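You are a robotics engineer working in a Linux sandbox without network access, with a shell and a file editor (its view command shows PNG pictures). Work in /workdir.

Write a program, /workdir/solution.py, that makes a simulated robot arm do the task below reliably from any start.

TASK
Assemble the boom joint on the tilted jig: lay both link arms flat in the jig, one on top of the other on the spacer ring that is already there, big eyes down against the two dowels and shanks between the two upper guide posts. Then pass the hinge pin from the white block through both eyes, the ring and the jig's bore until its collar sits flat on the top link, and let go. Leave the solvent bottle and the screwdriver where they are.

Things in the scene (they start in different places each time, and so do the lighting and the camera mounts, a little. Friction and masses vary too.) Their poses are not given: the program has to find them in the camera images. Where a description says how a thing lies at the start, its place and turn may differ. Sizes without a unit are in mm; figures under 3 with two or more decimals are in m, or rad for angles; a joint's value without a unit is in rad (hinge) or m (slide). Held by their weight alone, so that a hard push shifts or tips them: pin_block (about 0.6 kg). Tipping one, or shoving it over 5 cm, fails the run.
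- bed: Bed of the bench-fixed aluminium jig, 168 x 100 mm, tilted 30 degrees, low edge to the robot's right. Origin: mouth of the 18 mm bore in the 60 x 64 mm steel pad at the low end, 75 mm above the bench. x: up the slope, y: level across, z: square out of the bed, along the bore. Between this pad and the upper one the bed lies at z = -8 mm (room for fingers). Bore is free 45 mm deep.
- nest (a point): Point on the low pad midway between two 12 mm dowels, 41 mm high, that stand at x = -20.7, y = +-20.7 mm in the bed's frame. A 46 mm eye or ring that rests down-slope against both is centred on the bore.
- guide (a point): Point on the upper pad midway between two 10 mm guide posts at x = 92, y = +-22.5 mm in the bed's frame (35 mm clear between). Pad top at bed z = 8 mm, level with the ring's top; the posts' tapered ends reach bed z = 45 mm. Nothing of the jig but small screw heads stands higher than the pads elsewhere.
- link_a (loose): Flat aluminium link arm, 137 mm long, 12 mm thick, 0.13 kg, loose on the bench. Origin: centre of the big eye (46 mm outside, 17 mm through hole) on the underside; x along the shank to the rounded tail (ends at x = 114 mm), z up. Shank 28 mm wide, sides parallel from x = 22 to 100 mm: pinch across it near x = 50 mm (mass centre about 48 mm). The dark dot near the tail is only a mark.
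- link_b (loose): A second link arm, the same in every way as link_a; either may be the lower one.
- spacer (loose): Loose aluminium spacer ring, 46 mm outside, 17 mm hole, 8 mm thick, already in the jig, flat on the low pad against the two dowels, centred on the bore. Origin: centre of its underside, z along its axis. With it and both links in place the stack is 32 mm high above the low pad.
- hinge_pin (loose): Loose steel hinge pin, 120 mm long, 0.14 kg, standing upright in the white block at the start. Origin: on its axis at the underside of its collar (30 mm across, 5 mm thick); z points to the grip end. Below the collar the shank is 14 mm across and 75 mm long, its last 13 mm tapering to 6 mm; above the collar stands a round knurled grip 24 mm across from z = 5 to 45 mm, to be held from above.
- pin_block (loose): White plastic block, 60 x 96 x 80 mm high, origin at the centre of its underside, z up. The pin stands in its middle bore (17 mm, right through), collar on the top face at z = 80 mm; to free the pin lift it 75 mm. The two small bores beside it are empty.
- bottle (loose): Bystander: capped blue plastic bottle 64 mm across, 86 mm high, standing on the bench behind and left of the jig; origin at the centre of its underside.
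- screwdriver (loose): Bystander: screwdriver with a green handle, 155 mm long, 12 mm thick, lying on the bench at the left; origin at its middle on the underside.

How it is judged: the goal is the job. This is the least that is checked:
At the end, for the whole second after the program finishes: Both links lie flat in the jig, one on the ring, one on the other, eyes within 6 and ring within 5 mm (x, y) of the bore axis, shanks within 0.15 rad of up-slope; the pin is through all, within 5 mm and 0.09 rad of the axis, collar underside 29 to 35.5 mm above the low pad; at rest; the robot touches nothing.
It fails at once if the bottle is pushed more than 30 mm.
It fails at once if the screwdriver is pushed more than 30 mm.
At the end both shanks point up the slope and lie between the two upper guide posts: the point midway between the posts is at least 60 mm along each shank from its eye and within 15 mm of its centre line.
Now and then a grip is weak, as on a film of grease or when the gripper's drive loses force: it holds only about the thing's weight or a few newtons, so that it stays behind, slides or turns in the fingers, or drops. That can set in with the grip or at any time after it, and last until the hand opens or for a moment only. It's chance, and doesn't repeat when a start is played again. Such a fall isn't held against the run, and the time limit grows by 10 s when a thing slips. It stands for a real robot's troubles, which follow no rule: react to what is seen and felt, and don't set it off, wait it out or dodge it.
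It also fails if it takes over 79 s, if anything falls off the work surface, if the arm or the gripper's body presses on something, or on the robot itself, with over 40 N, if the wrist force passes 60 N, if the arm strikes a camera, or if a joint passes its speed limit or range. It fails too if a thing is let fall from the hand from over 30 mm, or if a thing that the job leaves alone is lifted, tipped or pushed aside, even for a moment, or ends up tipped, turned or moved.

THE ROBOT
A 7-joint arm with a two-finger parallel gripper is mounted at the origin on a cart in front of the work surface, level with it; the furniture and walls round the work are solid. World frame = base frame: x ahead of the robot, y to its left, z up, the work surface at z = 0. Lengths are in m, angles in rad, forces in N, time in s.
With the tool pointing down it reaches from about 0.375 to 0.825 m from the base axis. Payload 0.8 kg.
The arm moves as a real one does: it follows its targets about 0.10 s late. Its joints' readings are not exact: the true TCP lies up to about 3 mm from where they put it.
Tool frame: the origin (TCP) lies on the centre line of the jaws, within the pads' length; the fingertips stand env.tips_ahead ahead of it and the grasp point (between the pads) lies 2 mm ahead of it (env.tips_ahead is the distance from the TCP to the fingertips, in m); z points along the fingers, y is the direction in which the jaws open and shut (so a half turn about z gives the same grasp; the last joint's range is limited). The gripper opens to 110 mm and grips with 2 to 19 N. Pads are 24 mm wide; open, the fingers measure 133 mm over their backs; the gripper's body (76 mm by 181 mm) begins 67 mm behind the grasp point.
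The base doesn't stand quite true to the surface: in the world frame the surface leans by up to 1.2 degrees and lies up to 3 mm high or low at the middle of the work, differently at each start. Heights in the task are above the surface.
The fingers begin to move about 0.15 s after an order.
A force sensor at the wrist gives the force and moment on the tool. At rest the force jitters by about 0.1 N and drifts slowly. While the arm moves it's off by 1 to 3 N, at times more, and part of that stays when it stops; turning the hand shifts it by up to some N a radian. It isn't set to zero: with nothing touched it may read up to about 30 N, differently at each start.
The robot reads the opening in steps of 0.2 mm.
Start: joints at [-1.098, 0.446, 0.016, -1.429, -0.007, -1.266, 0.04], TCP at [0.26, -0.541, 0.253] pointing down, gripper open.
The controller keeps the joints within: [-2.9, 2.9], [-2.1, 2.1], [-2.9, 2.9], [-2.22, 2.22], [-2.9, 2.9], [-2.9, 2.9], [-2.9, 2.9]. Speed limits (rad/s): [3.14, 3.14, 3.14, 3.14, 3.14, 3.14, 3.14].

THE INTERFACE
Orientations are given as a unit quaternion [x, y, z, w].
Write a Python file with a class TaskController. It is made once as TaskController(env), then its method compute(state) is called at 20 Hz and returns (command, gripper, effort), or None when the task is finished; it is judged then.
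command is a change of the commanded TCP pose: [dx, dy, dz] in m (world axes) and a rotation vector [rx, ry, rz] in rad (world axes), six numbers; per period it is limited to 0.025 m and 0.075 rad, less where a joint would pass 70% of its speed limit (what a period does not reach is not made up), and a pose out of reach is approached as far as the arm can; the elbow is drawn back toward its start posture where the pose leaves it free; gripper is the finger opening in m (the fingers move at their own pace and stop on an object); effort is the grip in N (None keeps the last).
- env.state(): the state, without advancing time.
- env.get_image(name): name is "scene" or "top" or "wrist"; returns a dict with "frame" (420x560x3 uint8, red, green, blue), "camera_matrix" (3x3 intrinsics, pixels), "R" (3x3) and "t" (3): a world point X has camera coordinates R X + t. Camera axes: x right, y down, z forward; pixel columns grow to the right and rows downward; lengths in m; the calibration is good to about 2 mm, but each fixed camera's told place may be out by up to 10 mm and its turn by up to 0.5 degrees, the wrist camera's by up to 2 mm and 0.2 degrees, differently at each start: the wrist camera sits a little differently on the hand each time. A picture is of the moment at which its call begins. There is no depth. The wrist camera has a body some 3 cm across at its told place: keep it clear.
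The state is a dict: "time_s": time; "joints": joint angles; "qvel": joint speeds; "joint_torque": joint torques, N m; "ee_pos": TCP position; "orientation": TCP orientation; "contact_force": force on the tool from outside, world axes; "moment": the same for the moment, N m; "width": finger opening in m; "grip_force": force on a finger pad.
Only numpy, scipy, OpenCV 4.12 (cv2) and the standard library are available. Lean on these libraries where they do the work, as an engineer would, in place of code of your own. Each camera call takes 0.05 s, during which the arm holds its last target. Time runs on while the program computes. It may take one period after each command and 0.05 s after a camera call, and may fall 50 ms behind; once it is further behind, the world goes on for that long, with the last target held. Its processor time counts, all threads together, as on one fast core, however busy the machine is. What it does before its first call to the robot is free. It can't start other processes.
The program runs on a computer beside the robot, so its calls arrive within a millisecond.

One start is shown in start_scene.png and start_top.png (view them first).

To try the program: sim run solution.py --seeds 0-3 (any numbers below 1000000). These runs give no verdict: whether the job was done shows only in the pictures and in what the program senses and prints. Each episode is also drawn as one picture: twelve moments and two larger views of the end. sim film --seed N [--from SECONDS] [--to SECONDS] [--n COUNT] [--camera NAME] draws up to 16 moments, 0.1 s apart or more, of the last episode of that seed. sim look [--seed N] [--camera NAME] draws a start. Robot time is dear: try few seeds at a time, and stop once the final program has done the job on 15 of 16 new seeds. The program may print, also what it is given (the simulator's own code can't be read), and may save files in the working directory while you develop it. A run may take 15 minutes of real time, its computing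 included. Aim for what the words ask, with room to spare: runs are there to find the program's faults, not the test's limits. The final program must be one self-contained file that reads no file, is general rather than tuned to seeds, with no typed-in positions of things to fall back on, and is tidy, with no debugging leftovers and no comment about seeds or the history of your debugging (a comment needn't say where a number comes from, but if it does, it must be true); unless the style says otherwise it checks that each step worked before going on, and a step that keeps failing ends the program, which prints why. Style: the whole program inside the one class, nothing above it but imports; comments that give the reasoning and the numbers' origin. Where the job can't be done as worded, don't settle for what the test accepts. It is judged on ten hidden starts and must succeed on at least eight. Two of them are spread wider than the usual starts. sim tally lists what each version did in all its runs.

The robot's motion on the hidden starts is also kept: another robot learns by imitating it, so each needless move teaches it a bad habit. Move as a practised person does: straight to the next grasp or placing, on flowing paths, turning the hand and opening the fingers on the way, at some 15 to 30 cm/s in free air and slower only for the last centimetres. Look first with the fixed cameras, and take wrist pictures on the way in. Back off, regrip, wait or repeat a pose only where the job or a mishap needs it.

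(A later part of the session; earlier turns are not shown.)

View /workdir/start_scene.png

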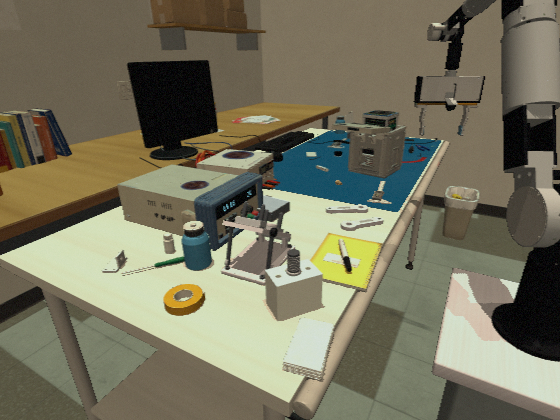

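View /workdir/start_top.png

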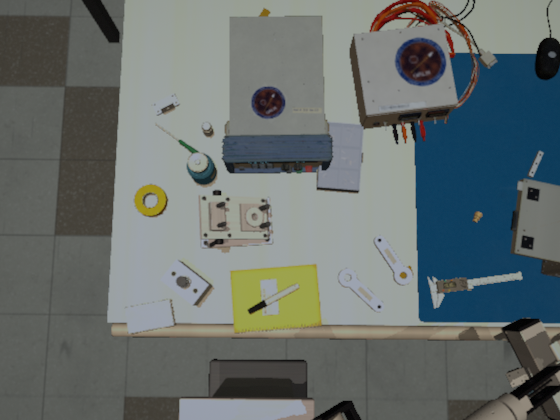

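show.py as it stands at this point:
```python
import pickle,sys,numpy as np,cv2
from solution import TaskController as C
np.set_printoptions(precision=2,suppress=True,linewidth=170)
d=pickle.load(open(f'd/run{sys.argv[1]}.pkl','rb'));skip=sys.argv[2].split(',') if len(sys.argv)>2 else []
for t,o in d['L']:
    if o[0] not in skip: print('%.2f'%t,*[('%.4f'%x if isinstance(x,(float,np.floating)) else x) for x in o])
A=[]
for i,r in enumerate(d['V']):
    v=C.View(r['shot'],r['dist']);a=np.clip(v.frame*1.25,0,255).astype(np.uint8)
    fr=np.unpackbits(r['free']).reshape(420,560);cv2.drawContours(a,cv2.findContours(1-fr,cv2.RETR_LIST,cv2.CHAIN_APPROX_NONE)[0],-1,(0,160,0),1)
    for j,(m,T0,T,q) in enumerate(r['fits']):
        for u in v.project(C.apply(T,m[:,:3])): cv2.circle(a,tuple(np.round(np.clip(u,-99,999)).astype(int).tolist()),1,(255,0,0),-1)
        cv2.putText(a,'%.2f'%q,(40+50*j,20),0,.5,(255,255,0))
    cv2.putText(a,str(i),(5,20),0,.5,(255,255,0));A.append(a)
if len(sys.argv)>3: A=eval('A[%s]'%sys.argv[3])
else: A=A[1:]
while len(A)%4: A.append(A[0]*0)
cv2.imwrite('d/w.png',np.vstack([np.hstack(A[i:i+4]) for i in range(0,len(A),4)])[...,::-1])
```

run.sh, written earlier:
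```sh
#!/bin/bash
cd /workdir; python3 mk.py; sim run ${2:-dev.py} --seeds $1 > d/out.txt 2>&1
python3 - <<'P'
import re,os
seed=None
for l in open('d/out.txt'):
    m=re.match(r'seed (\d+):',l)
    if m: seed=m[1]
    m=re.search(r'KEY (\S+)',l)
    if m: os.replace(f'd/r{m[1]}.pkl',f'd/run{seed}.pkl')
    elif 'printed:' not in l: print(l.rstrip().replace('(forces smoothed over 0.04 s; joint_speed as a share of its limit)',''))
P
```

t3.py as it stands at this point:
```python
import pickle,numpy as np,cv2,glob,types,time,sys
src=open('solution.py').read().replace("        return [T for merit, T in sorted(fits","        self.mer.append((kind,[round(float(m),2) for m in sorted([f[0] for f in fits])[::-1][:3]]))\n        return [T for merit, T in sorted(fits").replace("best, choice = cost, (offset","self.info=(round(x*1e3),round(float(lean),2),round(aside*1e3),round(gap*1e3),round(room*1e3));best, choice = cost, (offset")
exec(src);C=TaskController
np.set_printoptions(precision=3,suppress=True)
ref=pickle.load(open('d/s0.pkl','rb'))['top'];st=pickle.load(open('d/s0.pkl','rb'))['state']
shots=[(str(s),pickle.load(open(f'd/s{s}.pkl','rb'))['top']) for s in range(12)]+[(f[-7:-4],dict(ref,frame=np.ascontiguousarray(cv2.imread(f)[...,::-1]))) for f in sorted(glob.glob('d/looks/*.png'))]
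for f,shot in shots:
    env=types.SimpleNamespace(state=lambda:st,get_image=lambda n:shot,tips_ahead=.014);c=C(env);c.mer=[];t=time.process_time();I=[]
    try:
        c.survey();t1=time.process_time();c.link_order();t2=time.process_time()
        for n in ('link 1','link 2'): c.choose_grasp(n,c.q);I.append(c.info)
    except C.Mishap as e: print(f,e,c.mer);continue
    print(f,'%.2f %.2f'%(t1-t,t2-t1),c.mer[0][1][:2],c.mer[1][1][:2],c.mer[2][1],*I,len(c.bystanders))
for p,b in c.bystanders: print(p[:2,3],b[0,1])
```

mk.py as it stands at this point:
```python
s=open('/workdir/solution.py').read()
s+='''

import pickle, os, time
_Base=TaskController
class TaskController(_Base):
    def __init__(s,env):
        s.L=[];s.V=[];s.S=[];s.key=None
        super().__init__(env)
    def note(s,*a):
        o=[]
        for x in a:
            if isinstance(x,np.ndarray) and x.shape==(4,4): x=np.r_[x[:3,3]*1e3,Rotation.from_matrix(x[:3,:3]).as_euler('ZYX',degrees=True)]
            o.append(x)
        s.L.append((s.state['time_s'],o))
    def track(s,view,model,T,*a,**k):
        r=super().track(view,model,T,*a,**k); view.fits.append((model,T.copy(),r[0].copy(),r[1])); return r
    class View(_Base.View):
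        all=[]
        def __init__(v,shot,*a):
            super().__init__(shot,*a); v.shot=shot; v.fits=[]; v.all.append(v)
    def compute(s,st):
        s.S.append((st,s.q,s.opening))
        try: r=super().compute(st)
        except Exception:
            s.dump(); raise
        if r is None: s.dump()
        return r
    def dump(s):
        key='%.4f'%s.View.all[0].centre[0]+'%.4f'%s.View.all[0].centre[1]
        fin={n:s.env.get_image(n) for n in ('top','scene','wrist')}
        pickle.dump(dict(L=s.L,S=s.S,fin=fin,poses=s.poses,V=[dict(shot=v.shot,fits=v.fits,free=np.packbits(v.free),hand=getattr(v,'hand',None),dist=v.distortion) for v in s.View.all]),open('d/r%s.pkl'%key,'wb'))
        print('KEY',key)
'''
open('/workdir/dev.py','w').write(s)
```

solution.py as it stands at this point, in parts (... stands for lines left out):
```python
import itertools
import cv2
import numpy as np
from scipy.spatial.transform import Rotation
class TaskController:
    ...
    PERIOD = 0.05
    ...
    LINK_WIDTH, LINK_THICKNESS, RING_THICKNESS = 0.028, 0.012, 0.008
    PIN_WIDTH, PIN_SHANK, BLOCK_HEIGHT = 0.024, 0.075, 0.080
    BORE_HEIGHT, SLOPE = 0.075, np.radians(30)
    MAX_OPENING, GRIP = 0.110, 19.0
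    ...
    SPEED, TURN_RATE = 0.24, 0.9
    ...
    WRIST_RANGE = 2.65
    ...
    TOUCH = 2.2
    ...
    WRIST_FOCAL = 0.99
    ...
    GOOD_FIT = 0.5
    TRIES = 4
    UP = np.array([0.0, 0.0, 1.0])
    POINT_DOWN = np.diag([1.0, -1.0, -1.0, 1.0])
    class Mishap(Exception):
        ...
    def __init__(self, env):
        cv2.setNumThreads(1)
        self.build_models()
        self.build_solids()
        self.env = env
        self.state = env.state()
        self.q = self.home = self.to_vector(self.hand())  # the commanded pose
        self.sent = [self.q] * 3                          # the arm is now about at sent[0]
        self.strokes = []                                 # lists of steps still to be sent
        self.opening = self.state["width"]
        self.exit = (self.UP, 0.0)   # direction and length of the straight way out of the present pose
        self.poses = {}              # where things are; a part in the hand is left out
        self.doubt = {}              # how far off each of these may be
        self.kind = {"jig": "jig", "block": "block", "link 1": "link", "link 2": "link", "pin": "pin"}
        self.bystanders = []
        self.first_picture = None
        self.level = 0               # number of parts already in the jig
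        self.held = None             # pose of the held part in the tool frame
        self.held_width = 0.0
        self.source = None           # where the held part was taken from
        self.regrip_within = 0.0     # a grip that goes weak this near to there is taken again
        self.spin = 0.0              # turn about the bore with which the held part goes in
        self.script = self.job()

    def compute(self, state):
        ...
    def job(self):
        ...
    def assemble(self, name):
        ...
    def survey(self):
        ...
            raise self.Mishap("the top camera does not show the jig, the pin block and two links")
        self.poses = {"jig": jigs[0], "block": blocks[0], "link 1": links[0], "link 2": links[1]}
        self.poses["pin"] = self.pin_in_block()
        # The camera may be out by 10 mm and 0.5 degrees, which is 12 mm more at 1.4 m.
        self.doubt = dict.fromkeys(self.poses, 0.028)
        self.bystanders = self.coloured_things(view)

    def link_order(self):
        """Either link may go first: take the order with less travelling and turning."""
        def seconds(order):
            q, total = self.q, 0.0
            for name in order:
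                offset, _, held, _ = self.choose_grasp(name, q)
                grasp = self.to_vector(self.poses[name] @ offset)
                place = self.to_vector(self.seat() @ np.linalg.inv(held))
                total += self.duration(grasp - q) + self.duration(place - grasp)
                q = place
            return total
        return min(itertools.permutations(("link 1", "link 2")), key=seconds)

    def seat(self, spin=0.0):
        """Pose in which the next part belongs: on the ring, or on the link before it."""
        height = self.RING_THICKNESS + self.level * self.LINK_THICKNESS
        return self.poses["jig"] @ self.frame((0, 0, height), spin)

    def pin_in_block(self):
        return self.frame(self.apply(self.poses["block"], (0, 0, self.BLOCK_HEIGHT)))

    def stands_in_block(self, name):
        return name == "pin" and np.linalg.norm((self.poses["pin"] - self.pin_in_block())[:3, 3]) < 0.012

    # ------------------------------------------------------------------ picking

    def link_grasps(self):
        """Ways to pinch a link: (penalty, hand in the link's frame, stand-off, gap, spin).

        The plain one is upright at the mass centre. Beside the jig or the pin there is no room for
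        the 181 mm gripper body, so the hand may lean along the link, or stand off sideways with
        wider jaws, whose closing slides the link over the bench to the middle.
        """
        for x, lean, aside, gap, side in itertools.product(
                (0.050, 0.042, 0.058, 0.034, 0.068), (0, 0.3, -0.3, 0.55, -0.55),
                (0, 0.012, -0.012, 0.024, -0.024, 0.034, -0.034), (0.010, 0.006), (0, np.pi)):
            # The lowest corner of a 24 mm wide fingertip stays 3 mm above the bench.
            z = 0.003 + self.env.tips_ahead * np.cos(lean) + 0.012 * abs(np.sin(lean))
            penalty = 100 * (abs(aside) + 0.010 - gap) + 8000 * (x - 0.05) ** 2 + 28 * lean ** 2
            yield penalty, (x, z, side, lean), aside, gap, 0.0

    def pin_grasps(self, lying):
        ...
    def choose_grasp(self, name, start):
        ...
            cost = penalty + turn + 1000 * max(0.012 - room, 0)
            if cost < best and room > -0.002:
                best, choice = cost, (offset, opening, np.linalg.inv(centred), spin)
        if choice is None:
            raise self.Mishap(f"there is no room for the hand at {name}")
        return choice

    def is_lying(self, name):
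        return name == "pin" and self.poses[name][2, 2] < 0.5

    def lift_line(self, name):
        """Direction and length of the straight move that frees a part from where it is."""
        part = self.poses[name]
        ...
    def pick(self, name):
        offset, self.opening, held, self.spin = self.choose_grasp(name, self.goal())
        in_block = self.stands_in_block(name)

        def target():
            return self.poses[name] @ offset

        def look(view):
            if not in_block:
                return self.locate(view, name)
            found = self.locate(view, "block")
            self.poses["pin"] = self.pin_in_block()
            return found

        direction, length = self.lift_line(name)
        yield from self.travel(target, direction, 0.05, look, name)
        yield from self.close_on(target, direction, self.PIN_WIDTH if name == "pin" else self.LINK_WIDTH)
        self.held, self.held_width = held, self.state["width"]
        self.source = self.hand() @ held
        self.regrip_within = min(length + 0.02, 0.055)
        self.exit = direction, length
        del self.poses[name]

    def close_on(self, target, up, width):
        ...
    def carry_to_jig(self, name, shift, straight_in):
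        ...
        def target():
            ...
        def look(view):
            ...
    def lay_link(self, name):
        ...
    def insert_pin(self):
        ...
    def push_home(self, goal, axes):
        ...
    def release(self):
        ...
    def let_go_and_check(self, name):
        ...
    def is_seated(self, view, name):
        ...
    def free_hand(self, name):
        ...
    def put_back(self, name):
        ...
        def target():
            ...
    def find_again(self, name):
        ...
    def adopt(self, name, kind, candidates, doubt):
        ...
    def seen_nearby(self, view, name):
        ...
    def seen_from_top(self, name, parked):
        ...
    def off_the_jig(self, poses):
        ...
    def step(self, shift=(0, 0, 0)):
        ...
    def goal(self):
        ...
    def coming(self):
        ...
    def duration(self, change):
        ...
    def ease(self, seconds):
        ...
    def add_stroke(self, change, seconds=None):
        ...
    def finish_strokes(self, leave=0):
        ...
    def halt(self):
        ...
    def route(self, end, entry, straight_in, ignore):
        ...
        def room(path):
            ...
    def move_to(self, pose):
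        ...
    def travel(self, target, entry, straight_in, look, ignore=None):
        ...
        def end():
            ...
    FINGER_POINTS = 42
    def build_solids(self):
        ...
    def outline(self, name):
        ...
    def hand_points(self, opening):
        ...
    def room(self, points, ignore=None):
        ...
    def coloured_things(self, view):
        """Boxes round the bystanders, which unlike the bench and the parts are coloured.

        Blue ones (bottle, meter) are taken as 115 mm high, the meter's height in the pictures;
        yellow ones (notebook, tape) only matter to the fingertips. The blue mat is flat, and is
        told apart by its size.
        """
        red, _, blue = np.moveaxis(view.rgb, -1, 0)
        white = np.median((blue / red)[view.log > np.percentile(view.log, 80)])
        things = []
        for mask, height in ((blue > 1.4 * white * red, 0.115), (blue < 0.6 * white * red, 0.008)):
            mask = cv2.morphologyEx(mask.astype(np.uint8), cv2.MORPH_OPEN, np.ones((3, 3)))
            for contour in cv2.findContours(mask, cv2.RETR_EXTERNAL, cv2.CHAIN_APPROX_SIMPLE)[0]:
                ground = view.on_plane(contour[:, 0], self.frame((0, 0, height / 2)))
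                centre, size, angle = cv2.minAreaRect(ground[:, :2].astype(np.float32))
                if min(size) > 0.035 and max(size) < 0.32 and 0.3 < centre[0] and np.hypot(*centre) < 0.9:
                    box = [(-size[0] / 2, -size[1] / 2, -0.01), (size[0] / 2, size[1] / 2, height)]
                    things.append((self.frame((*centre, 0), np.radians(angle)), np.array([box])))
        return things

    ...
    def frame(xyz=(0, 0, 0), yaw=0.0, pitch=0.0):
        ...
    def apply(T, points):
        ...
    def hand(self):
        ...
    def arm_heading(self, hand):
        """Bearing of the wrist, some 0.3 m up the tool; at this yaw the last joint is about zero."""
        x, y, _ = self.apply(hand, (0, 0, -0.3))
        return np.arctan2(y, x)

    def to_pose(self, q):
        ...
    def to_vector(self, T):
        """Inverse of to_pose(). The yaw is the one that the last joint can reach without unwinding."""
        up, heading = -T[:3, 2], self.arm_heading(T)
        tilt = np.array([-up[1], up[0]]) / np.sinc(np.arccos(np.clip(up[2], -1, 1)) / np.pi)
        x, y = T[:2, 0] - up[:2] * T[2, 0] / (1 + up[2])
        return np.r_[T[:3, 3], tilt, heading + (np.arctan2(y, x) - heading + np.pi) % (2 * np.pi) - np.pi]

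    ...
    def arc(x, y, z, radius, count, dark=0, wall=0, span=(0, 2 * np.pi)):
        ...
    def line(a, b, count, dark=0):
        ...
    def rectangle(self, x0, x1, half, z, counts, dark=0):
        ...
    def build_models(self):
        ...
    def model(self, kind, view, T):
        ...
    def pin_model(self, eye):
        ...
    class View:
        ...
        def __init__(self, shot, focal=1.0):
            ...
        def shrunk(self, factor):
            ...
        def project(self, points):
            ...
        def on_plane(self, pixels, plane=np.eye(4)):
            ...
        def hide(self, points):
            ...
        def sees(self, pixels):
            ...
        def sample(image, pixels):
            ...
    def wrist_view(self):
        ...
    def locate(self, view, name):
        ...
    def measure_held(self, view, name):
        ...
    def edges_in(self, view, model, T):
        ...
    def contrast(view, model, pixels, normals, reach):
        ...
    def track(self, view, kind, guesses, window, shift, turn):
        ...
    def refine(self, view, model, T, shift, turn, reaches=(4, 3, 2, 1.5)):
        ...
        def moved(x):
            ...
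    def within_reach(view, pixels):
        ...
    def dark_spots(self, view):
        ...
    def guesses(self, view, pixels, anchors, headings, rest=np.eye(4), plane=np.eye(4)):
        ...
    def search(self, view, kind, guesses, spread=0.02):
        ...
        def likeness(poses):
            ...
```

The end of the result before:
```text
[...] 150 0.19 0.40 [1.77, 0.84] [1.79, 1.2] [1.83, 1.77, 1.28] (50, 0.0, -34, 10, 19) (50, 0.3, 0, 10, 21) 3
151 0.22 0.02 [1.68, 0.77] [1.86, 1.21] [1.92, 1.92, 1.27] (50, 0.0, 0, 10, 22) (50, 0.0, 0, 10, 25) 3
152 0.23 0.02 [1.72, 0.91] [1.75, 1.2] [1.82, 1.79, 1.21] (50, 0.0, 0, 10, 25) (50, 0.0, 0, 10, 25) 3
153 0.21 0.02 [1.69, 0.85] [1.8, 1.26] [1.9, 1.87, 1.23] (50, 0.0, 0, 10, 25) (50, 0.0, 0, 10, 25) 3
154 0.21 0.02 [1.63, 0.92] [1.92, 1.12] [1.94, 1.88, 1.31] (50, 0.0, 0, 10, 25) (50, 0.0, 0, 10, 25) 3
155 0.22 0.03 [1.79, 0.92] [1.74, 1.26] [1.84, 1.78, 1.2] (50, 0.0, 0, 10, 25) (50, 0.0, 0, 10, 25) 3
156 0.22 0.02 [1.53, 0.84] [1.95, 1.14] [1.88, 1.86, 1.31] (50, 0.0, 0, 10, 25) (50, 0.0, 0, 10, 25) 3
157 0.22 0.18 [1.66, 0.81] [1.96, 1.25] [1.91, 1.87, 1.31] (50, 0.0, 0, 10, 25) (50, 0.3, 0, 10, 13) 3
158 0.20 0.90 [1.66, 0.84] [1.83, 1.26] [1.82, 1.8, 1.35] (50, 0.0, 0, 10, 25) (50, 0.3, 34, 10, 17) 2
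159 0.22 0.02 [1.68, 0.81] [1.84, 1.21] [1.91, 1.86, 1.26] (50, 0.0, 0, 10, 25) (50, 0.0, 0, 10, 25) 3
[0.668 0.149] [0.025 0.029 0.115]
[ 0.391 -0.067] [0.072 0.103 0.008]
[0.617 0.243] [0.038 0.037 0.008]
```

```bash
cd /workdir; python3 - <<'E'
s=open('solution.py').read()
i=s.index("    def link_order(self):");j=s.index("    def seat(self")
s=s[:i]+'''    def link_order(self):
        """Either link may go first: take the order with less travelling and turning."""
        def seconds(order, sides):
            stops = [self.q]
            for name, side in zip(order, sides):
                hand = self.frame((0.05, 0, 0), side) @ self.POINT_DOWN
                stops += [self.to_vector(self.poses[name] @ hand), self.to_vector(self.seat() @ hand)]
            return sum(map(self.duration, np.diff(stops, axis=0)))

        return min(itertools.permutations(("link 1", "link 2")),
                   key=lambda order: min(seconds(order, sides) for sides in itertools.product((0, np.pi), repeat=2)))

'''+s[j:]
i=s.index("    def link_grasps(self):");j=s.index("    def is_lying(self")
s=s[:i]+'''    def build_grasps(self, tips_ahead):
        """Tables of the ways to hold each part; a penalty is in seconds' worth of motion."""
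        def table(width, rows):
            penalty, x, z, side, lean, aside, gap, spin = np.array(rows).T
            hand = np.array([self.frame((row[1], 0, row[2]), row[3], row[4]) @ self.POINT_DOWN for row in rows])
            offset = hand.copy()
            offset[:, 1, 3] = aside
            return {"penalty": penalty, "held": np.linalg.inv(hand), "offset": offset, "spin": spin,
                    "seated": np.array([self.frame(yaw=a) for a in spin]) @ hand, "width": width,
                    "opening": np.minimum(width + 2 * (gap + abs(aside)), self.MAX_OPENING)}

        # The plain grasp of a link is upright at its mass centre. Beside the jig or the pin there is
        # no room for the 181 mm gripper body, so the hand may move along the shank, lean along it,
        # or stand off sideways with wider jaws, whose closing slides the link over to the middle.
        # The lowest corner of a 24 mm wide fingertip stays 3 mm above the bench.
        link = [(100 * (abs(aside) + 0.010 - gap) + 8000 * (x - 0.05) ** 2 + 28 * lean ** 2,
                 x, 0.003 + tips_ahead * np.cos(lean) + 0.012 * abs(np.sin(lean)), side, lean, aside, gap, 0)
                for x, lean, aside, gap, side in itertools.product(
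                    (0.050, 0.042, 0.058, 0.034, 0.068), (0, 0.3, -0.3, 0.55, -0.55),
                    (0, 0.012, -0.012, 0.024, -0.024, 0.034, -0.034), (0.010, 0.006), (0, np.pi))]
        # Gravity cannot swing the pin in the jaws if they open along the slope. The hand's x axis
        # then lies along the bed's -y, which is also the middle of the last joint's range.
        standing = [(0, 0, 0.026, side, 0, 0, 0.012, -np.pi / 2 - side) for side in np.radians(range(-180, 180, 15))]
        # A lying pin has its x axis up, its own axis about 13.5 mm above the bench. With the hand
        # 55 degrees off that axis, it is 35 degrees off upright at the bench and 25 at the jig.
        lying = [(100 * abs(aside) + 4 * lean + abs(spin),
                  0.003 - 0.0135 + tips_ahead * np.sin(lean) + 0.012 * np.cos(lean), 0.024,
                  np.pi * (side < 0), side * lean, aside, 0.012, spin)
                 for side, lean, aside, spin in itertools.product(
                     (1, -1), np.radians((55, 70)), (0, 0.015, -0.015, 0.03, -0.03), np.radians(range(-90, 91, 15)))]
        self.grasps = {"link": table(self.LINK_WIDTH, link), "standing pin": table(self.PIN_WIDTH, standing),
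                       "lying pin": table(self.PIN_WIDTH, lying)}

    def choose_grasp(self, name):
        """The plainest grasp with least turning that leaves the hand room at both ends of the move."""
        ways = self.grasps["link" if name != "pin" else "lying pin" if self.is_lying(name) else "standing pin"]
        ends = np.array([self.poses[name] @ ways["offset"], self.seat() @ ways["seated"]])
        yaw = self.to_vector(ends)[..., 5]
        # Turns under half a radian are made on the way at next to no cost.
        cost = ways["penalty"] + np.hypot([yaw[0] - self.goal()[5], yaw[1] - yaw[0]], 0.5).sum(0) / self.TURN_RATE
        # A hand leaning over 50 degrees, or with its last joint near the stop, is not to be relied on.
        usable = np.all((ends[..., 2, 2] < -0.64) & (abs(yaw - self.arm_heading(ends)) < self.WRIST_RANGE), axis=0)
        order = np.flatnonzero(usable)[np.argsort(cost[usable])]
        way_in = np.outer((0, 0.025), self.lift_line(name)[0])[:, None, None]
        best, choice = np.inf, None
        for k in np.array_split(order, len(order) // 16 + 1):
            if not len(k) or cost[k[0]] >= best:
                break
            points = np.array([self.hand_points(opening) for opening in ways["opening"][k]])
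            room = np.minimum(self.room(self.apply(ends[0, k], points) + way_in, name).min(0),
                              self.room(self.apply(ends[1, k], self.hand_points(ways["width"] + 0.012)), name) + 0.005)
            # 12 mm covers the map's error between neighbours and the arm's deviation from its path.
            total = np.where(room > -0.002, cost[k] + 1000 * np.maximum(0.012 - room, 0), np.inf)
            if total.min() < best:
                best, choice = total.min(), k[total.argmin()]
        if choice is None:
            raise self.Mishap("there is no room for the hand")
        return (ways[column][choice] for column in ("offset", "opening", "held", "spin"))

'''+s[j:]
s=s.replace("self.choose_grasp(name, self.goal())","self.choose_grasp(name)")
s=s.replace("        self.env = env\n","        self.build_grasps(env.tips_ahead)\n        self.env = env\n")
s=s.replace('''        x, y, _ = self.apply(hand, (0, 0, -0.3))
        return np.arctan2(y, x)
''','''        wrist = self.apply(hand, (0, 0, -0.3))
        return np.arctan2(wrist[..., 1], wrist[..., 0])
''')
i=s.index("        up, heading = -T[:3, 2]");j=s.index("    # ---",i)
s=s[:i]+'''        up, heading = -T[..., :3, 2], self.arm_heading(T)
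        tilt = up[..., 1::-1] * (-1, 1) / np.sinc(np.arccos(np.clip(up[..., 2:], -0.999, 1)) / np.pi)
        level = T[..., :2, 0] - up[..., :2] * T[..., 2, :1] / (1 + np.maximum(up[..., 2:], -0.999))
        yaw = heading + (np.arctan2(level[..., 1], level[..., 0]) - heading + np.pi) % (2 * np.pi) - np.pi
        return np.concatenate([T[..., :3, 3], tilt, yaw[..., None]], -1)

'''+s[j:]
s=s.replace("blue > 1.4 * white","blue > 1.25 * white")
s=s.replace("        self.load","        self.load")
open('solution.py','w').write(s)
s=open('t3.py').read()
s=s.replace('''"best, choice = cost, (offset","self.info=(round(x*1e3),round(float(lean),2),round(aside*1e3),round(gap*1e3),round(room*1e3));best, choice = cost, (offset"''','''"best, choice = total.min(), k[total.argmin()]","best, choice = total.min(), k[total.argmin()];self.info=(*(ways['offset'][choice][:2,3]*1e3).round().tolist(),round(float(ways['offset'][choice][0,2]),2),round(room[total.argmin()]*1e3))"''').replace("c.link_order();t2=time.process_time()","c.link_order()").replace("c.choose_grasp(n,c.q);I.append(c.info)","c.choose_grasp(n);I.append(c.info)\n        t2=time.process_time()")
s=s.replace("    print(f,'%.2f","    if t2-t1>.06 or len(c.bystanders)!=4: print(f,'%.2f")
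s+='''
A=[]
for f,shot in shots[::6]:
    v=C.View(shot);a=shot['frame'].copy()
    for p,b in c.coloured_things(v):
        h=b[0,1];P=v.project(c.apply(p,[(x*h[0],y*h[1],h[2]/2) for x,y in ((1,1),(1,-1),(-1,-1),(-1,1))]));cv2.polylines(a,[P.astype(np.int32)],True,(255,0,0))
    A.append(a[60:350,80:480])
cv2.imwrite('d/w.png',np.vstack([np.hstack(A[i:i+4]) for i in (0,4,8)])[...,::-1])
'''
open('t3.py','w').write(s)
E
OMP_NUM_THREADS=1 python3 t3.py
```

View /workdir/d/w.png

```text
6 0.20 0.02 [1.84, 0.77] [1.78, 1.3] [1.79, 1.78, 1.2] (50.0, 0.0, 0.0, 25) (50.0, 0.0, 0.0, 25) 3
11 0.22 0.31 [1.7, 0.93] [1.88, 1.2] [1.87, 1.84, 1.33] (34.0, -34.0, 0.0, 13) (58.0, 0.0, -0.3, 8) 4
100 0.22 0.02 [1.61, 0.89] [1.52, 1.13] [1.83, 1.75, 1.41] (50.0, 0.0, 0.0, 25) (50.0, 0.0, 0.0, 25) 2
107 0.21 0.18 [1.73, 0.79] [1.77, 1.2] [1.89, 1.78, 1.16] (68.0, 0.0, -0.52, 14) (50.0, 0.0, 0.0, 25) 4
116 0.20 0.03 [1.77, 0.84] [1.85, 1.13] [1.88, 1.83, 1.33] (50.0, 0.0, -0.3, 13) (50.0, 0.0, 0.0, 25) 3
122 0.21 0.02 [1.75, 0.95] [1.86, 1.31] [1.88, 1.85, 1.32] (50.0, 0.0, 0.0, 25) (50.0, 0.0, 0.0, 25) 3
125 0.19 0.08 [1.78, 0.86] [1.72, 1.1] [1.79, 1.78, 1.34] (50.0, 0.0, 0.0, 25) (58.0, 0.0, -0.3, 11) 2
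134 0.23 0.26 [1.64, 0.83] [1.78, 1.26] [1.9, 1.79, 1.37] (58.0, 0.0, 0.0, 2) (50.0, 0.0, 0.0, 25) 5
138 0.34 0.02 [1.66, 0.77] [1.81, 1.23] [1.88, 1.86, 1.26] (50.0, 0.0, 0.0, 25) (50.0, 0.0, 0.0, 25) 3
139 0.27 0.22 [1.71, 0.98] [1.84, 1.06] [1.88, 1.88, 1.27] (50.0, 0.0, 0.0, 25) (42.0, 34.0, 0.3, 10) 4
144 0.25 0.02 [1.67, 0.81] [1.6, 1.18] [1.84, 1.81, 1.26] (50.0, 0.0, 0.0, 25) (50.0, 0.0, 0.0, 15) 3
149 0.23 0.11 [1.72, 0.8] [1.84, 1.27] [1.89, 1.88, 1.45] (50.0, 0.0, 0.0, 25) (50.0, 34.0, -0.3, 13) 4
150 0.22 0.06 [1.77, 0.84] [1.79, 1.2] [1.83, 1.77, 1.28] (50.0, -34.0, 0.0, 19) (50.0, 0.0, -0.3, 21) 4
151 0.38 0.05 [1.68, 0.77] [1.86, 1.21] [1.92, 1.92, 1.27] (50.0, 0.0, 0.0, 22) (50.0, 0.0, 0.0, 25) 5
158 0.23 0.13 [1.66, 0.84] [1.83, 1.26] [1.82, 1.8, 1.35] (50.0, 0.0, 0.0, 25) (50.0, 34.0, 0.3, 17) 4
[0.669 0.148] [0.025 0.03  0.115]
[ 0.733 -0.06 ] [0.043 0.129 0.115]
[ 0.391 -0.067] [0.072 0.103 0.008]
[0.617 0.243] [0.038 0.037 0.008]
```

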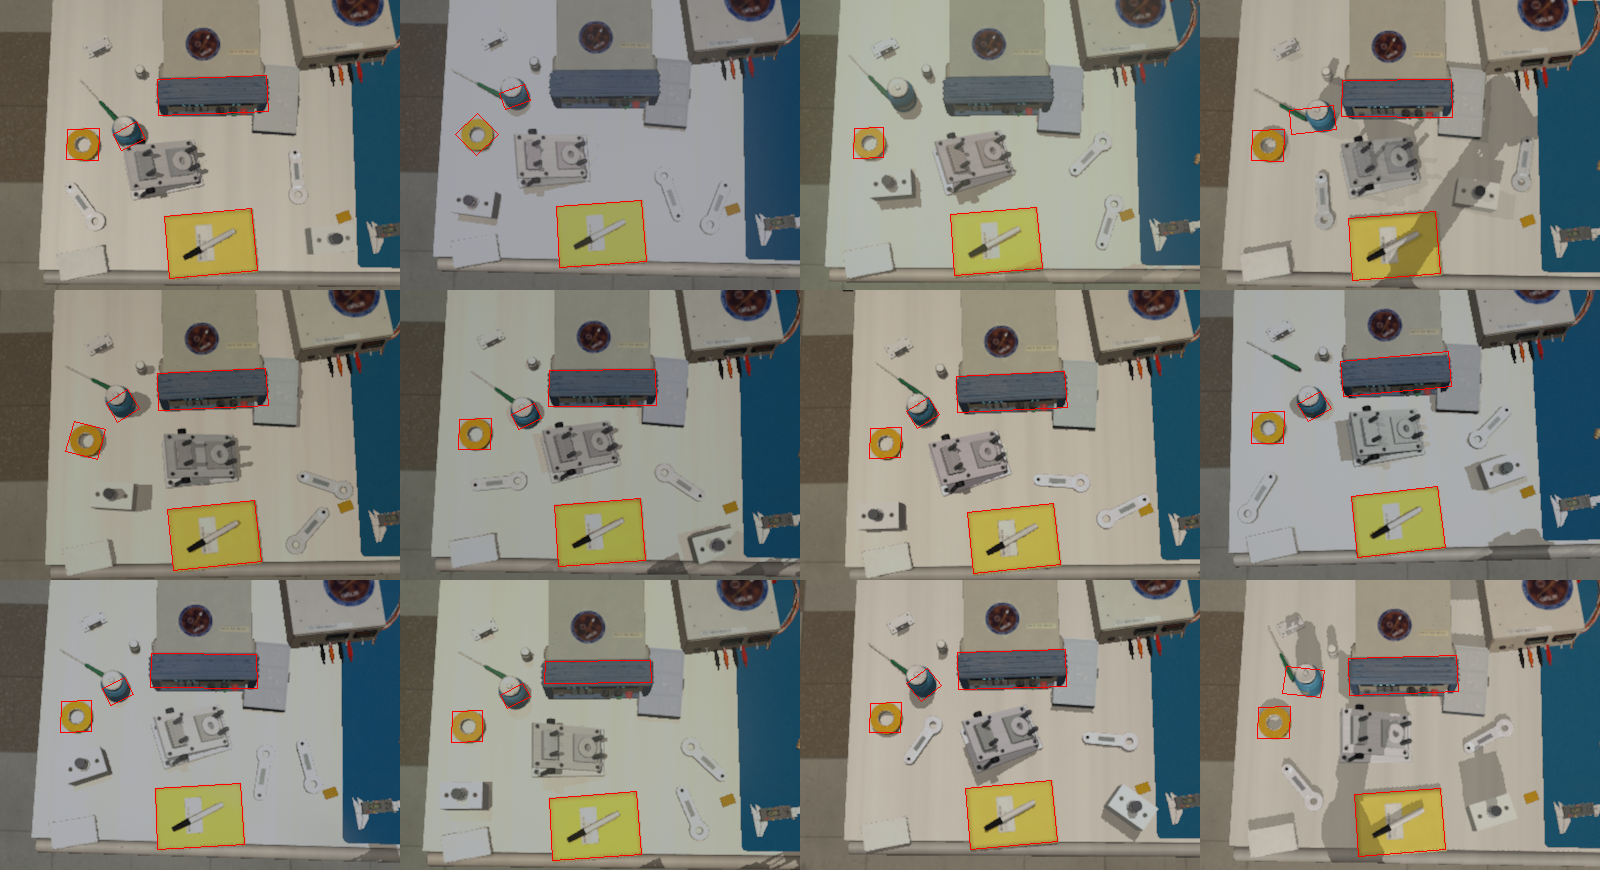

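```bash
cd /workdir; python3 - <<'E'
s=open('solution.py').read()
s=s.replace('''                if min(size) > 0.035 and max(size) < 0.32 and 0.3 < centre[0] and np.hypot(*centre) < 0.9:
                    box = [(-size[0] / 2, -size[1] / 2, -0.01), (size[0] / 2, size[1] / 2, height)]
                    things.append((self.frame((*centre, 0), np.radians(angle)), np.array([box])))
''','''                pose, half = self.frame((*centre, 0), np.radians(angle)), np.array(size) / 2
                # A patch with one of the parts in it can only be a tinted shadow.
                shadow = np.all(abs(self.apply(np.linalg.inv(pose), parts)[:, :2]) < half + 0.01, axis=1).any()
                if min(size) > 0.035 and max(size) < 0.32 and centre[0] > 0.3 and not shadow:
                    things.append((pose, np.array([[(*-half, -0.01), (*half, height)]])))
''').replace('''        things = []
''','''        parts = [self.apply(pose, (x, 0, 0)) for pose in self.poses.values() for x in (0, 0.05)]
        things = []
''')
open('solution.py','w').write(s)
E
cat > mk.py <<'E'
import os
s=open('/workdir/solution.py').read()
s+='''

import pickle, os, time
INJECT=%s
_Base=TaskController
class TaskController(_Base):
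    def __init__(s,env):
        s.L=[];s.V=[];s.S=[];s.inj=None;s.open_for=0
        super().__init__(env)
    def note(s,*a):
        o=[]
        for x in a:
            if isinstance(x,np.ndarray) and x.shape==(4,4): x=np.r_[x[:3,3]*1e3,Rotation.from_matrix(x[:3,:3]).as_euler('ZYX',degrees=True)]
            o.append(x)
        s.L.append((s.state['time_s'],o))
    def track(s,view,kind,G,*a,**k):
        r=super().track(view,kind,G,*a,**k); view.fits.append((s.model(kind,view,r[0]),kind,r[0].copy(),r[1]))
        s.note('track',[v for v in view.all if v.shot['frame'].shape[0]==420].index(view),kind,r[1],r[0],(np.linalg.inv(G[0])@r[0])[:3,3]*1e3); return r
    def search(s,view,kind,G,*a,**k):
        r=super().search(view,kind,G,*a,**k)
        for T in r: view.fits.append((s.model(kind,view,T),kind,T.copy(),0.)); s.note('search',kind,T)
        return r
    def measure_held(s,view,name):
        r=super().measure_held(view,name); s.note('held',r,s.held); return r
    def choose_grasp(s,name):
        r=list(super().choose_grasp(name)); s.note('grasp',name,r[0],r[1],r[3]); return r
    def route(s,*a):
        r=super().route(*a); s.note('route',len(r[0]),r[0][:,2].max(),r[0][-1]); return r
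    def release(s):
        s.note('release',np.linalg.inv(s.seat(s.spin))@s.hand()@s.held); yield from super().release()
    def push_home(s,*a):
        r=yield from super().push_home(*a); s.note('push',r); return r
    class View(_Base.View):
        all=[]
        def __init__(v,shot,*a):
            super().__init__(shot,*a); v.fits=[]; v.all.append(v); v.focal=a[0] if a else 1
    def compute(s,st):
        s.S.append((st,s.q,s.opening))
        try: r=super().compute(st)
        except Exception:
            s.dump(); raise
        if r is None: s.dump(); return r
        if INJECT:
            if s.inj is None:
                c=s.View.all[0].centre; s.inj=list(INJECT[int(abs(c[0])*1e6)%%len(INJECT)]); print('inject',s.inj)
            if s.inj and s.held is not None and s.level==s.inj[0]:
                P=(s.hand()@s.held)[:3,3]; a=np.linalg.norm(P-s.source[:3,3]); b=np.linalg.norm(P-s.seat()[:3,3])
                if (s.inj[1]>0 and a>s.inj[1]) or (s.inj[1]<0 and b<-s.inj[1]): s.open_for=3; s.inj=[]
            if s.open_for: s.open_for-=1; r=(r[0],.06,r[2])
        return r
    def dump(s):
        key='%%.4f'%%s.View.all[0].centre[0]+'%%.4f'%%s.View.all[0].centre[1]
        fin={n:s.env.get_image(n) for n in ('top','scene','wrist')}
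        pickle.dump(dict(L=s.L,S=s.S,fin=fin,poses=s.poses,V=[dict(shot=v.shot,fits=v.fits,free=np.packbits(v.free),dist=v.focal) for v in s.View.all if v.shot['frame'].shape[0]==420]),open('d/r%%s.pkl'%%key,'wb'))
        print('KEY',key,)
        print('level',s.level,'t %%.1f'%%s.state['time_s'])
'''%os.environ.get('INJECT','None')
open('/workdir/dev.py','w').write(s)
E
sed -i "s/elif 'printed:' not in l:/elif 'printed:' not in l and 'drawn' not in l:/" run.sh
./run.sh 0-11; python3 show.py 1
```

```text
seed 0: ran (24.82 s, 0.17 s of it while the program computed)
  peaks : {'wrist_N': 7.83, 'joint_speed': 0.52}
    level 3 t 23.4
seed 1: ran (30.69 s, 0.19 s of it while the program computed)
  peaks : {'wrist_N': 12.43, 'joint_speed': 0.32}
    26.5 s, pin: it does not go into the bore
    Giving up: the target does not keep still
    level 2 t 29.2
seed 2: ran (35.68 s, 0.73 s of it while the program computed)
  peaks : {'wrist_N': 18.51, 'joint_speed': 0.67}
    24.6 s, pin: it does not go into the bore
    Giving up: pin cannot be found again
    level 2 t 34.2
seed 3: ran (30.42 s, 0.62 s of it while the program computed)
  peaks : {'wrist_N': 9.69, 'joint_speed': 0.46}
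    23.0 s, pin: it is not seen in its seat
    Giving up: pin cannot be found again
    level 2 t 29.0
seed 4: ran (33.86 s, 0.46 s of it while the program computed)
  peaks : {'wrist_N': 12.78, 'joint_speed': 0.46}
    26.7 s, pin: it is not seen in its seat
    Giving up: pin cannot be found again
    level 2 t 32.4
seed 5: ran (26.58 s, 0.08 s of it while the program computed)
  peaks : {'wrist_N': 6.03, 'joint_speed': 0.44}
    level 3 t 25.1
seed 6: ran (43.38 s, 1.88 s of it while the program computed)
  peaks : {'wrist_N': 14.35, 'joint_speed': 0.55}
    /workdir/dev.py:509: UserWarning: Gimbal lock detected. Setting third angle to zero since it is not possible to uniquely determine all angles.
      return self.adopt(name, kind, self.off_the_jig(self.search(view, kind, guesses)), 0.028)
    28.1 s, pin: it does not go into the bore
    37.0 s, pin: there is no room for the hand
    38.6 s, pin: there is no room for the hand
    40.0 s, pin: there is no room for the hand
    Giving up: pin is not in place after 4 tries
    level 2 t 41.9
seed 7: ran (31.43 s, 0.63 s of it while the program computed)
  peaks : {'wrist_N': 20.24, 'joint_speed': 0.48}
    22.9 s, pin: it does not go into the bore
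    Giving up: pin cannot be found again
    level 2 t 30.0
seed 8: ran (25.98 s, 0.13 s of it while the program computed)
  peaks : {'wrist_N': 7.68, 'joint_speed': 0.52}
    level 3 t 24.5
seed 9: ran (40.79 s, 1.69 s of it while the program computed)
  peaks : {'wrist_N': 7.9, 'joint_speed': 0.56}
    /workdir/dev.py:509: UserWarning: Gimbal lock detected. Setting third angle to zero since it is not possible to uniquely determine all angles.
      return self.adopt(name, kind, self.off_the_jig(self.search(view, kind, guesses)), 0.028)
    22.8 s, pin: it is not seen in its seat
    29.5 s, pin: the wrist camera does not show what it should
    33.2 s, pin: the wrist camera does not show what it should
    37.0 s, pin: the wrist camera does not show what it should
    Giving up: pin cannot be found again
    level 2 t 39.3
seed 10: ran (26.17 s, 0.07 s of it while the program computed)
  peaks : {'wrist_N': 5.8, 'joint_speed': 0.39}
    level 3 t 24.7
seed 11: ran (55.68 s, 2.02 s of it while the program computed)
  peaks : {'wrist_N': 14.9, 'joint_speed': 0.49}
    /workdir/dev.py:509: UserWarning: Gimbal lock detected. Setting third angle to zero since it is not possible to uniquely determine all angles.
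      return self.adopt(name, kind, self.off_the_jig(self.search(view, kind, guesses)), 0.028)
    15.1 s, link 1: it touched down above its seat
    37.5 s, pin: it does not go into the bore
    44.3 s, pin: the wrist camera does not show what it should
    48.1 s, pin: the wrist camera does not show what it should
    51.8 s, pin: the wrist camera does not show what it should
    Giving up: pin is not in place after 4 tries
    level 2 t 54.2
12 run
0.00 search jig [567.06 -82.41  74.36 103.44 -30.     0.28]
0.00 search block [ 453.76 -326.98   -0.     89.15    0.      0.  ]
0.00 search block [ 421.17 -376.89   -0.     95.46   -0.     -0.  ]
0.00 search link [457.48 186.93  -0.   -58.38   0.    -0.  ]
0.00 search link [ 538.78 -341.9    -0.    -14.84    0.      0.  ]
0.00 grasp link 2 [ 50.   0.  17.   0.   0. 180.] 0.0480 0.0000
0.00 route 48 0.2518 [ 0.59 -0.35  0.02  0.    0.   -0.26]
1.68 track 1 link 0.8851 [ 548.08 -351.14    1.81  -16.04    0.03    0.01] [11.35 -6.55  1.81]
2.03 track 2 link 0.8728 [ 547.28 -352.26    3.21  -15.74    0.14    0.01] [-0.46 -1.3   1.4 ]
2.28 track 3 link 0.9111 [ 547.18 -352.59    3.67  -15.7     0.18    0.01] [-0.   -0.34  0.46]
3.18 route 67 0.2089 [ 0.57 -0.06  0.13  0.51  0.13  1.81]
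5.28 track 4 link 0.8462 [ 573.18 -218.82  153.72   71.07  -18.8    11.48] [1.08 1.23 0.84]
5.28 held True [-48.92  -1.23  16.16  -0.09  -0.1  180.  ]
5.28 track 4 jig 0.8125 [573.56 -94.66  79.34 104.37 -30.04  -0.13] [-0.39  3.44  3.86]
5.98 track 5 link 0.8392 [ 586.4  -151.38  166.57  101.04  -28.78    0.98] [-0.18 -0.07 -0.08]
5.98 held True [-49.1   -1.15  16.24  -0.14  -0.35 179.99]
5.98 track 5 jig 0.7539 [574.15 -95.45  78.31 104.3  -30.04  -0.09] [-1.3  -0.37 -0.44]
6.28 track 6 link 0.8531 [ 583.1  -121.63  134.62  104.53  -29.61   -0.65] [-0.01 -0.01 -0.01]
6.28 held True [-49.11  -1.14  16.25  -0.17  -0.35 179.99]
6.28 track 6 jig 0.7466 [574.35 -95.49  78.04 104.33 -30.02  -0.  ] [-0.21 -0.18 -0.19]
7.58 release [ 0.36  0.59 -0.78  0.13 -0.27  0.02]
8.28 track 7 jig 0.7171 [574.46 -95.42  77.95 104.32 -29.95   0.08] [-0.01 -0.13 -0.1 ]
8.28 track 7 link 0.9480 [575.85 -99.02  83.75 105.27 -30.67  -0.46] [-0.42 -0.45 -1.06]
8.28 grasp link 1 [ 50.   0.  17. 180.   0. 180.] 0.0480 0.0000
8.28 route 35 0.2148 [0.49 0.14 0.02 0.   0.   2.12]
9.39 track 8 link 0.8167 [463.05 173.57   2.85 -57.28  -0.02   0.  ] [ 1.56 -5.33  1.05]
9.64 track 9 link 0.7778 [463.21 173.15   2.57 -57.09  -0.     0.01] [ 0.44 -0.09 -0.28]
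9.89 track 10 link 0.8333 [463.33 173.07   2.93 -57.06   0.05  -0.  ] [0.13 0.05 0.36]
10.74 route 93 0.2333 [ 0.57 -0.07  0.14  0.51  0.13 -1.32]
13.74 track 11 link 0.8905 [599.86 -50.43 203.58 156.85 -13.62 -17.49] [ 0.66 -1.19  2.49]
13.74 held True [  49.34   -1.19   14.51 -179.98   -0.44 -180.  ]
13.74 track 11 jig 0.7267 [576.26 -92.72  79.5  104.27 -29.86   0.11] [ 2.66 -2.41  0.26]
14.79 track 12 link 0.9051 [ 587.58 -126.7   160.54  109.03  -28.68   -2.22] [-0.09 -0.04  0.13]
14.79 held True [  49.43   -1.23   14.37  180.     -0.56 -180.  ]
14.79 track 12 jig 0.8977 [577.07 -93.37  78.4  104.33 -29.94   0.1 ] [-1.27 -0.63 -0.54]
15.19 track 13 link 0.8248 [ 584.73 -117.15  128.47  104.54  -29.86   -0.14] [ 0.06  0.01 -0.27]
15.19 held True [  49.38   -1.22   14.64 -180.     -0.4   180.  ]
15.19 track 13 jig 0.9055 [577.08 -93.57  78.45 104.31 -30.11   0.14] [-0.15  0.05  0.14]
16.24 release [ 0.46 -0.1  -0.2   0.05 -0.12  0.12]
16.94 track 14 jig 0.7826 [577.04 -93.65  78.5  104.31 -30.21   0.21] [-0.03  0.05  0.08]
16.94 track 14 link 0.8667 [ 579.64 -102.6    95.71  104.09  -30.19    0.22] [ 0.61 -0.23 -0.44]
16.94 grasp pin [  0.   0.  26. -30.   0. 180.] 0.0480 -1.0472
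16.94 route 40 0.1971 [ 0.46 -0.34  0.11  0.    0.   -0.52]
17.94 track 15 block 0.6500 [ 463.83 -338.77    5.7    88.78    0.03   -0.05] [-2.53 -0.81  3.89]
18.39 track 16 block 0.5800 [ 462.3  -338.15    4.63   88.72   -0.03    0.13] [ 0.58  1.54 -1.06]
18.69 track 17 block 0.6861 [ 461.37 -338.03    3.83   88.88    0.05    0.34] [ 0.09  0.93 -0.81]
19.64 route 42 0.2775 [ 0.59 -0.16  0.2   0.51  0.13  0.25]
21.04 track 18 pin 0.6364 [ 550.99 -238.81  246.58   34.68    5.92   27.18] [-8.53  6.43 -0.28]
21.04 held True [ -10.6    -1.3    26.28  -30.79  -12.4  -172.97]
21.04 track 18 jig 0.7698 [574.64 -92.77  80.03 104.31 -30.18   0.31] [2.02 2.12 0.58]
21.34 track 19 pin 0.7442 [ 583.22 -189.66  219.69   40.88   -5.77   28.54] [-0.82 -0.2  -2.56]
21.34 held True [ -11.82   -0.71   28.61  -30.77  -12.18 -173.11]
21.34 track 19 jig 0.6727 [574.45 -93.92  79.8  104.32 -30.2    0.35] [-1.04  0.47  0.34]
21.64 track 20 pin 0.7500 [ 589.19 -158.56  190.09   40.81  -13.85   27.51] [-0.53  0.62 -1.57]
21.64 held True [ -12.95   -0.97   29.95  -30.79  -12.33 -172.45]
21.64 track 20 jig 0.7629 [574.02 -94.16  79.28 104.26 -30.16   0.41] [-0.36  0.47 -0.39]
23.49 push False
23.49 route 22 0.2272 [ 0.6  -0.16  0.2   0.56 -0.12  0.18]
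23.64 track 21 pin 0.6591 [ 579.11 -124.19  130.5    40.35  -15.01   27.32] [-1.11  0.79 -2.16]
23.64 held True [ -14.8    -1.11   31.71  -30.68  -11.54 -172.11]
23.64 track 21 jig 0.7227 [574.15 -93.98  79.27 104.3  -30.1    0.43] [ 0.11 -0.17 -0.08]
24.44 track 22 pin 0.6222 [ 594.72 -160.41  191.67   40.7   -14.59   26.68] [ 1.25 -0.3   1.5 ]
24.44 held True [ -13.24   -1.45   30.54  -30.63  -11.17 -172.03]
24.44 track 22 jig 0.7811 [574.02 -94.17  79.42 104.25 -30.05   0.47] [-0.06  0.18  0.21]
26.54 push False
26.64 route 42 0.2413 [ 0.47 -0.34  0.2  -0.14 -0.2  -0.52]
28.04 track 23 pin 0.7209 [ 515.89 -274.14  211.02   16.95    0.58   12.32] [-0.03  1.12  2.15]
28.04 held True [ -13.3    -2.36   28.29  -30.72  -11.83 -171.65]
28.39 track 24 pin 0.5714 [ 469.71 -315.88  207.34    6.     12.18   10.58] [-8.86  5.02  2.63]
28.39 held True [ -22.51   -2.22   23.21  -32.91  -23.12 -164.02]
28.39 route 16 0.2223 [ 0.47 -0.34  0.2  -0.26 -0.41 -0.52]
28.59 track 25 pin 0.5946 [ 459.59 -327.5   196.64    2.14   10.92    7.86] [ 0.31  0.5  -0.17]
28.59 held True [ -22.57   -2.81   23.36  -32.85  -22.94 -164.  ]
28.79 track 26 pin 0.6000 [ 465.66 -337.76  184.15    1.14   -4.76   -1.99] [ 6.53 -6.71 -9.39]
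28.79 held True [ -18.99   -0.52   35.92  -30.52  -10.43 -172.09]
28.79 route 13 0.2515 [ 0.47 -0.34  0.21 -0.14 -0.18 -0.52]
29.09 track 27 pin 0.7105 [ 452.74 -332.29  207.22    0.31    7.85    4.75] [-6.5  4.8  4.8]
29.09 held True [ -25.73   -1.3    29.42  -32.85  -22.91 -164.26]
Traceback (most recent call last):
  File "/workdir/show.py", line 9, in <module>
    v=C.View(r['shot'],r['dist']);a=np.clip(v.frame*1.25,0,255).astype(np.uint8)
                                            ^^^^^^^
AttributeError: 'View' object has no attribute 'frame'. Did you mean: 'free'?
```

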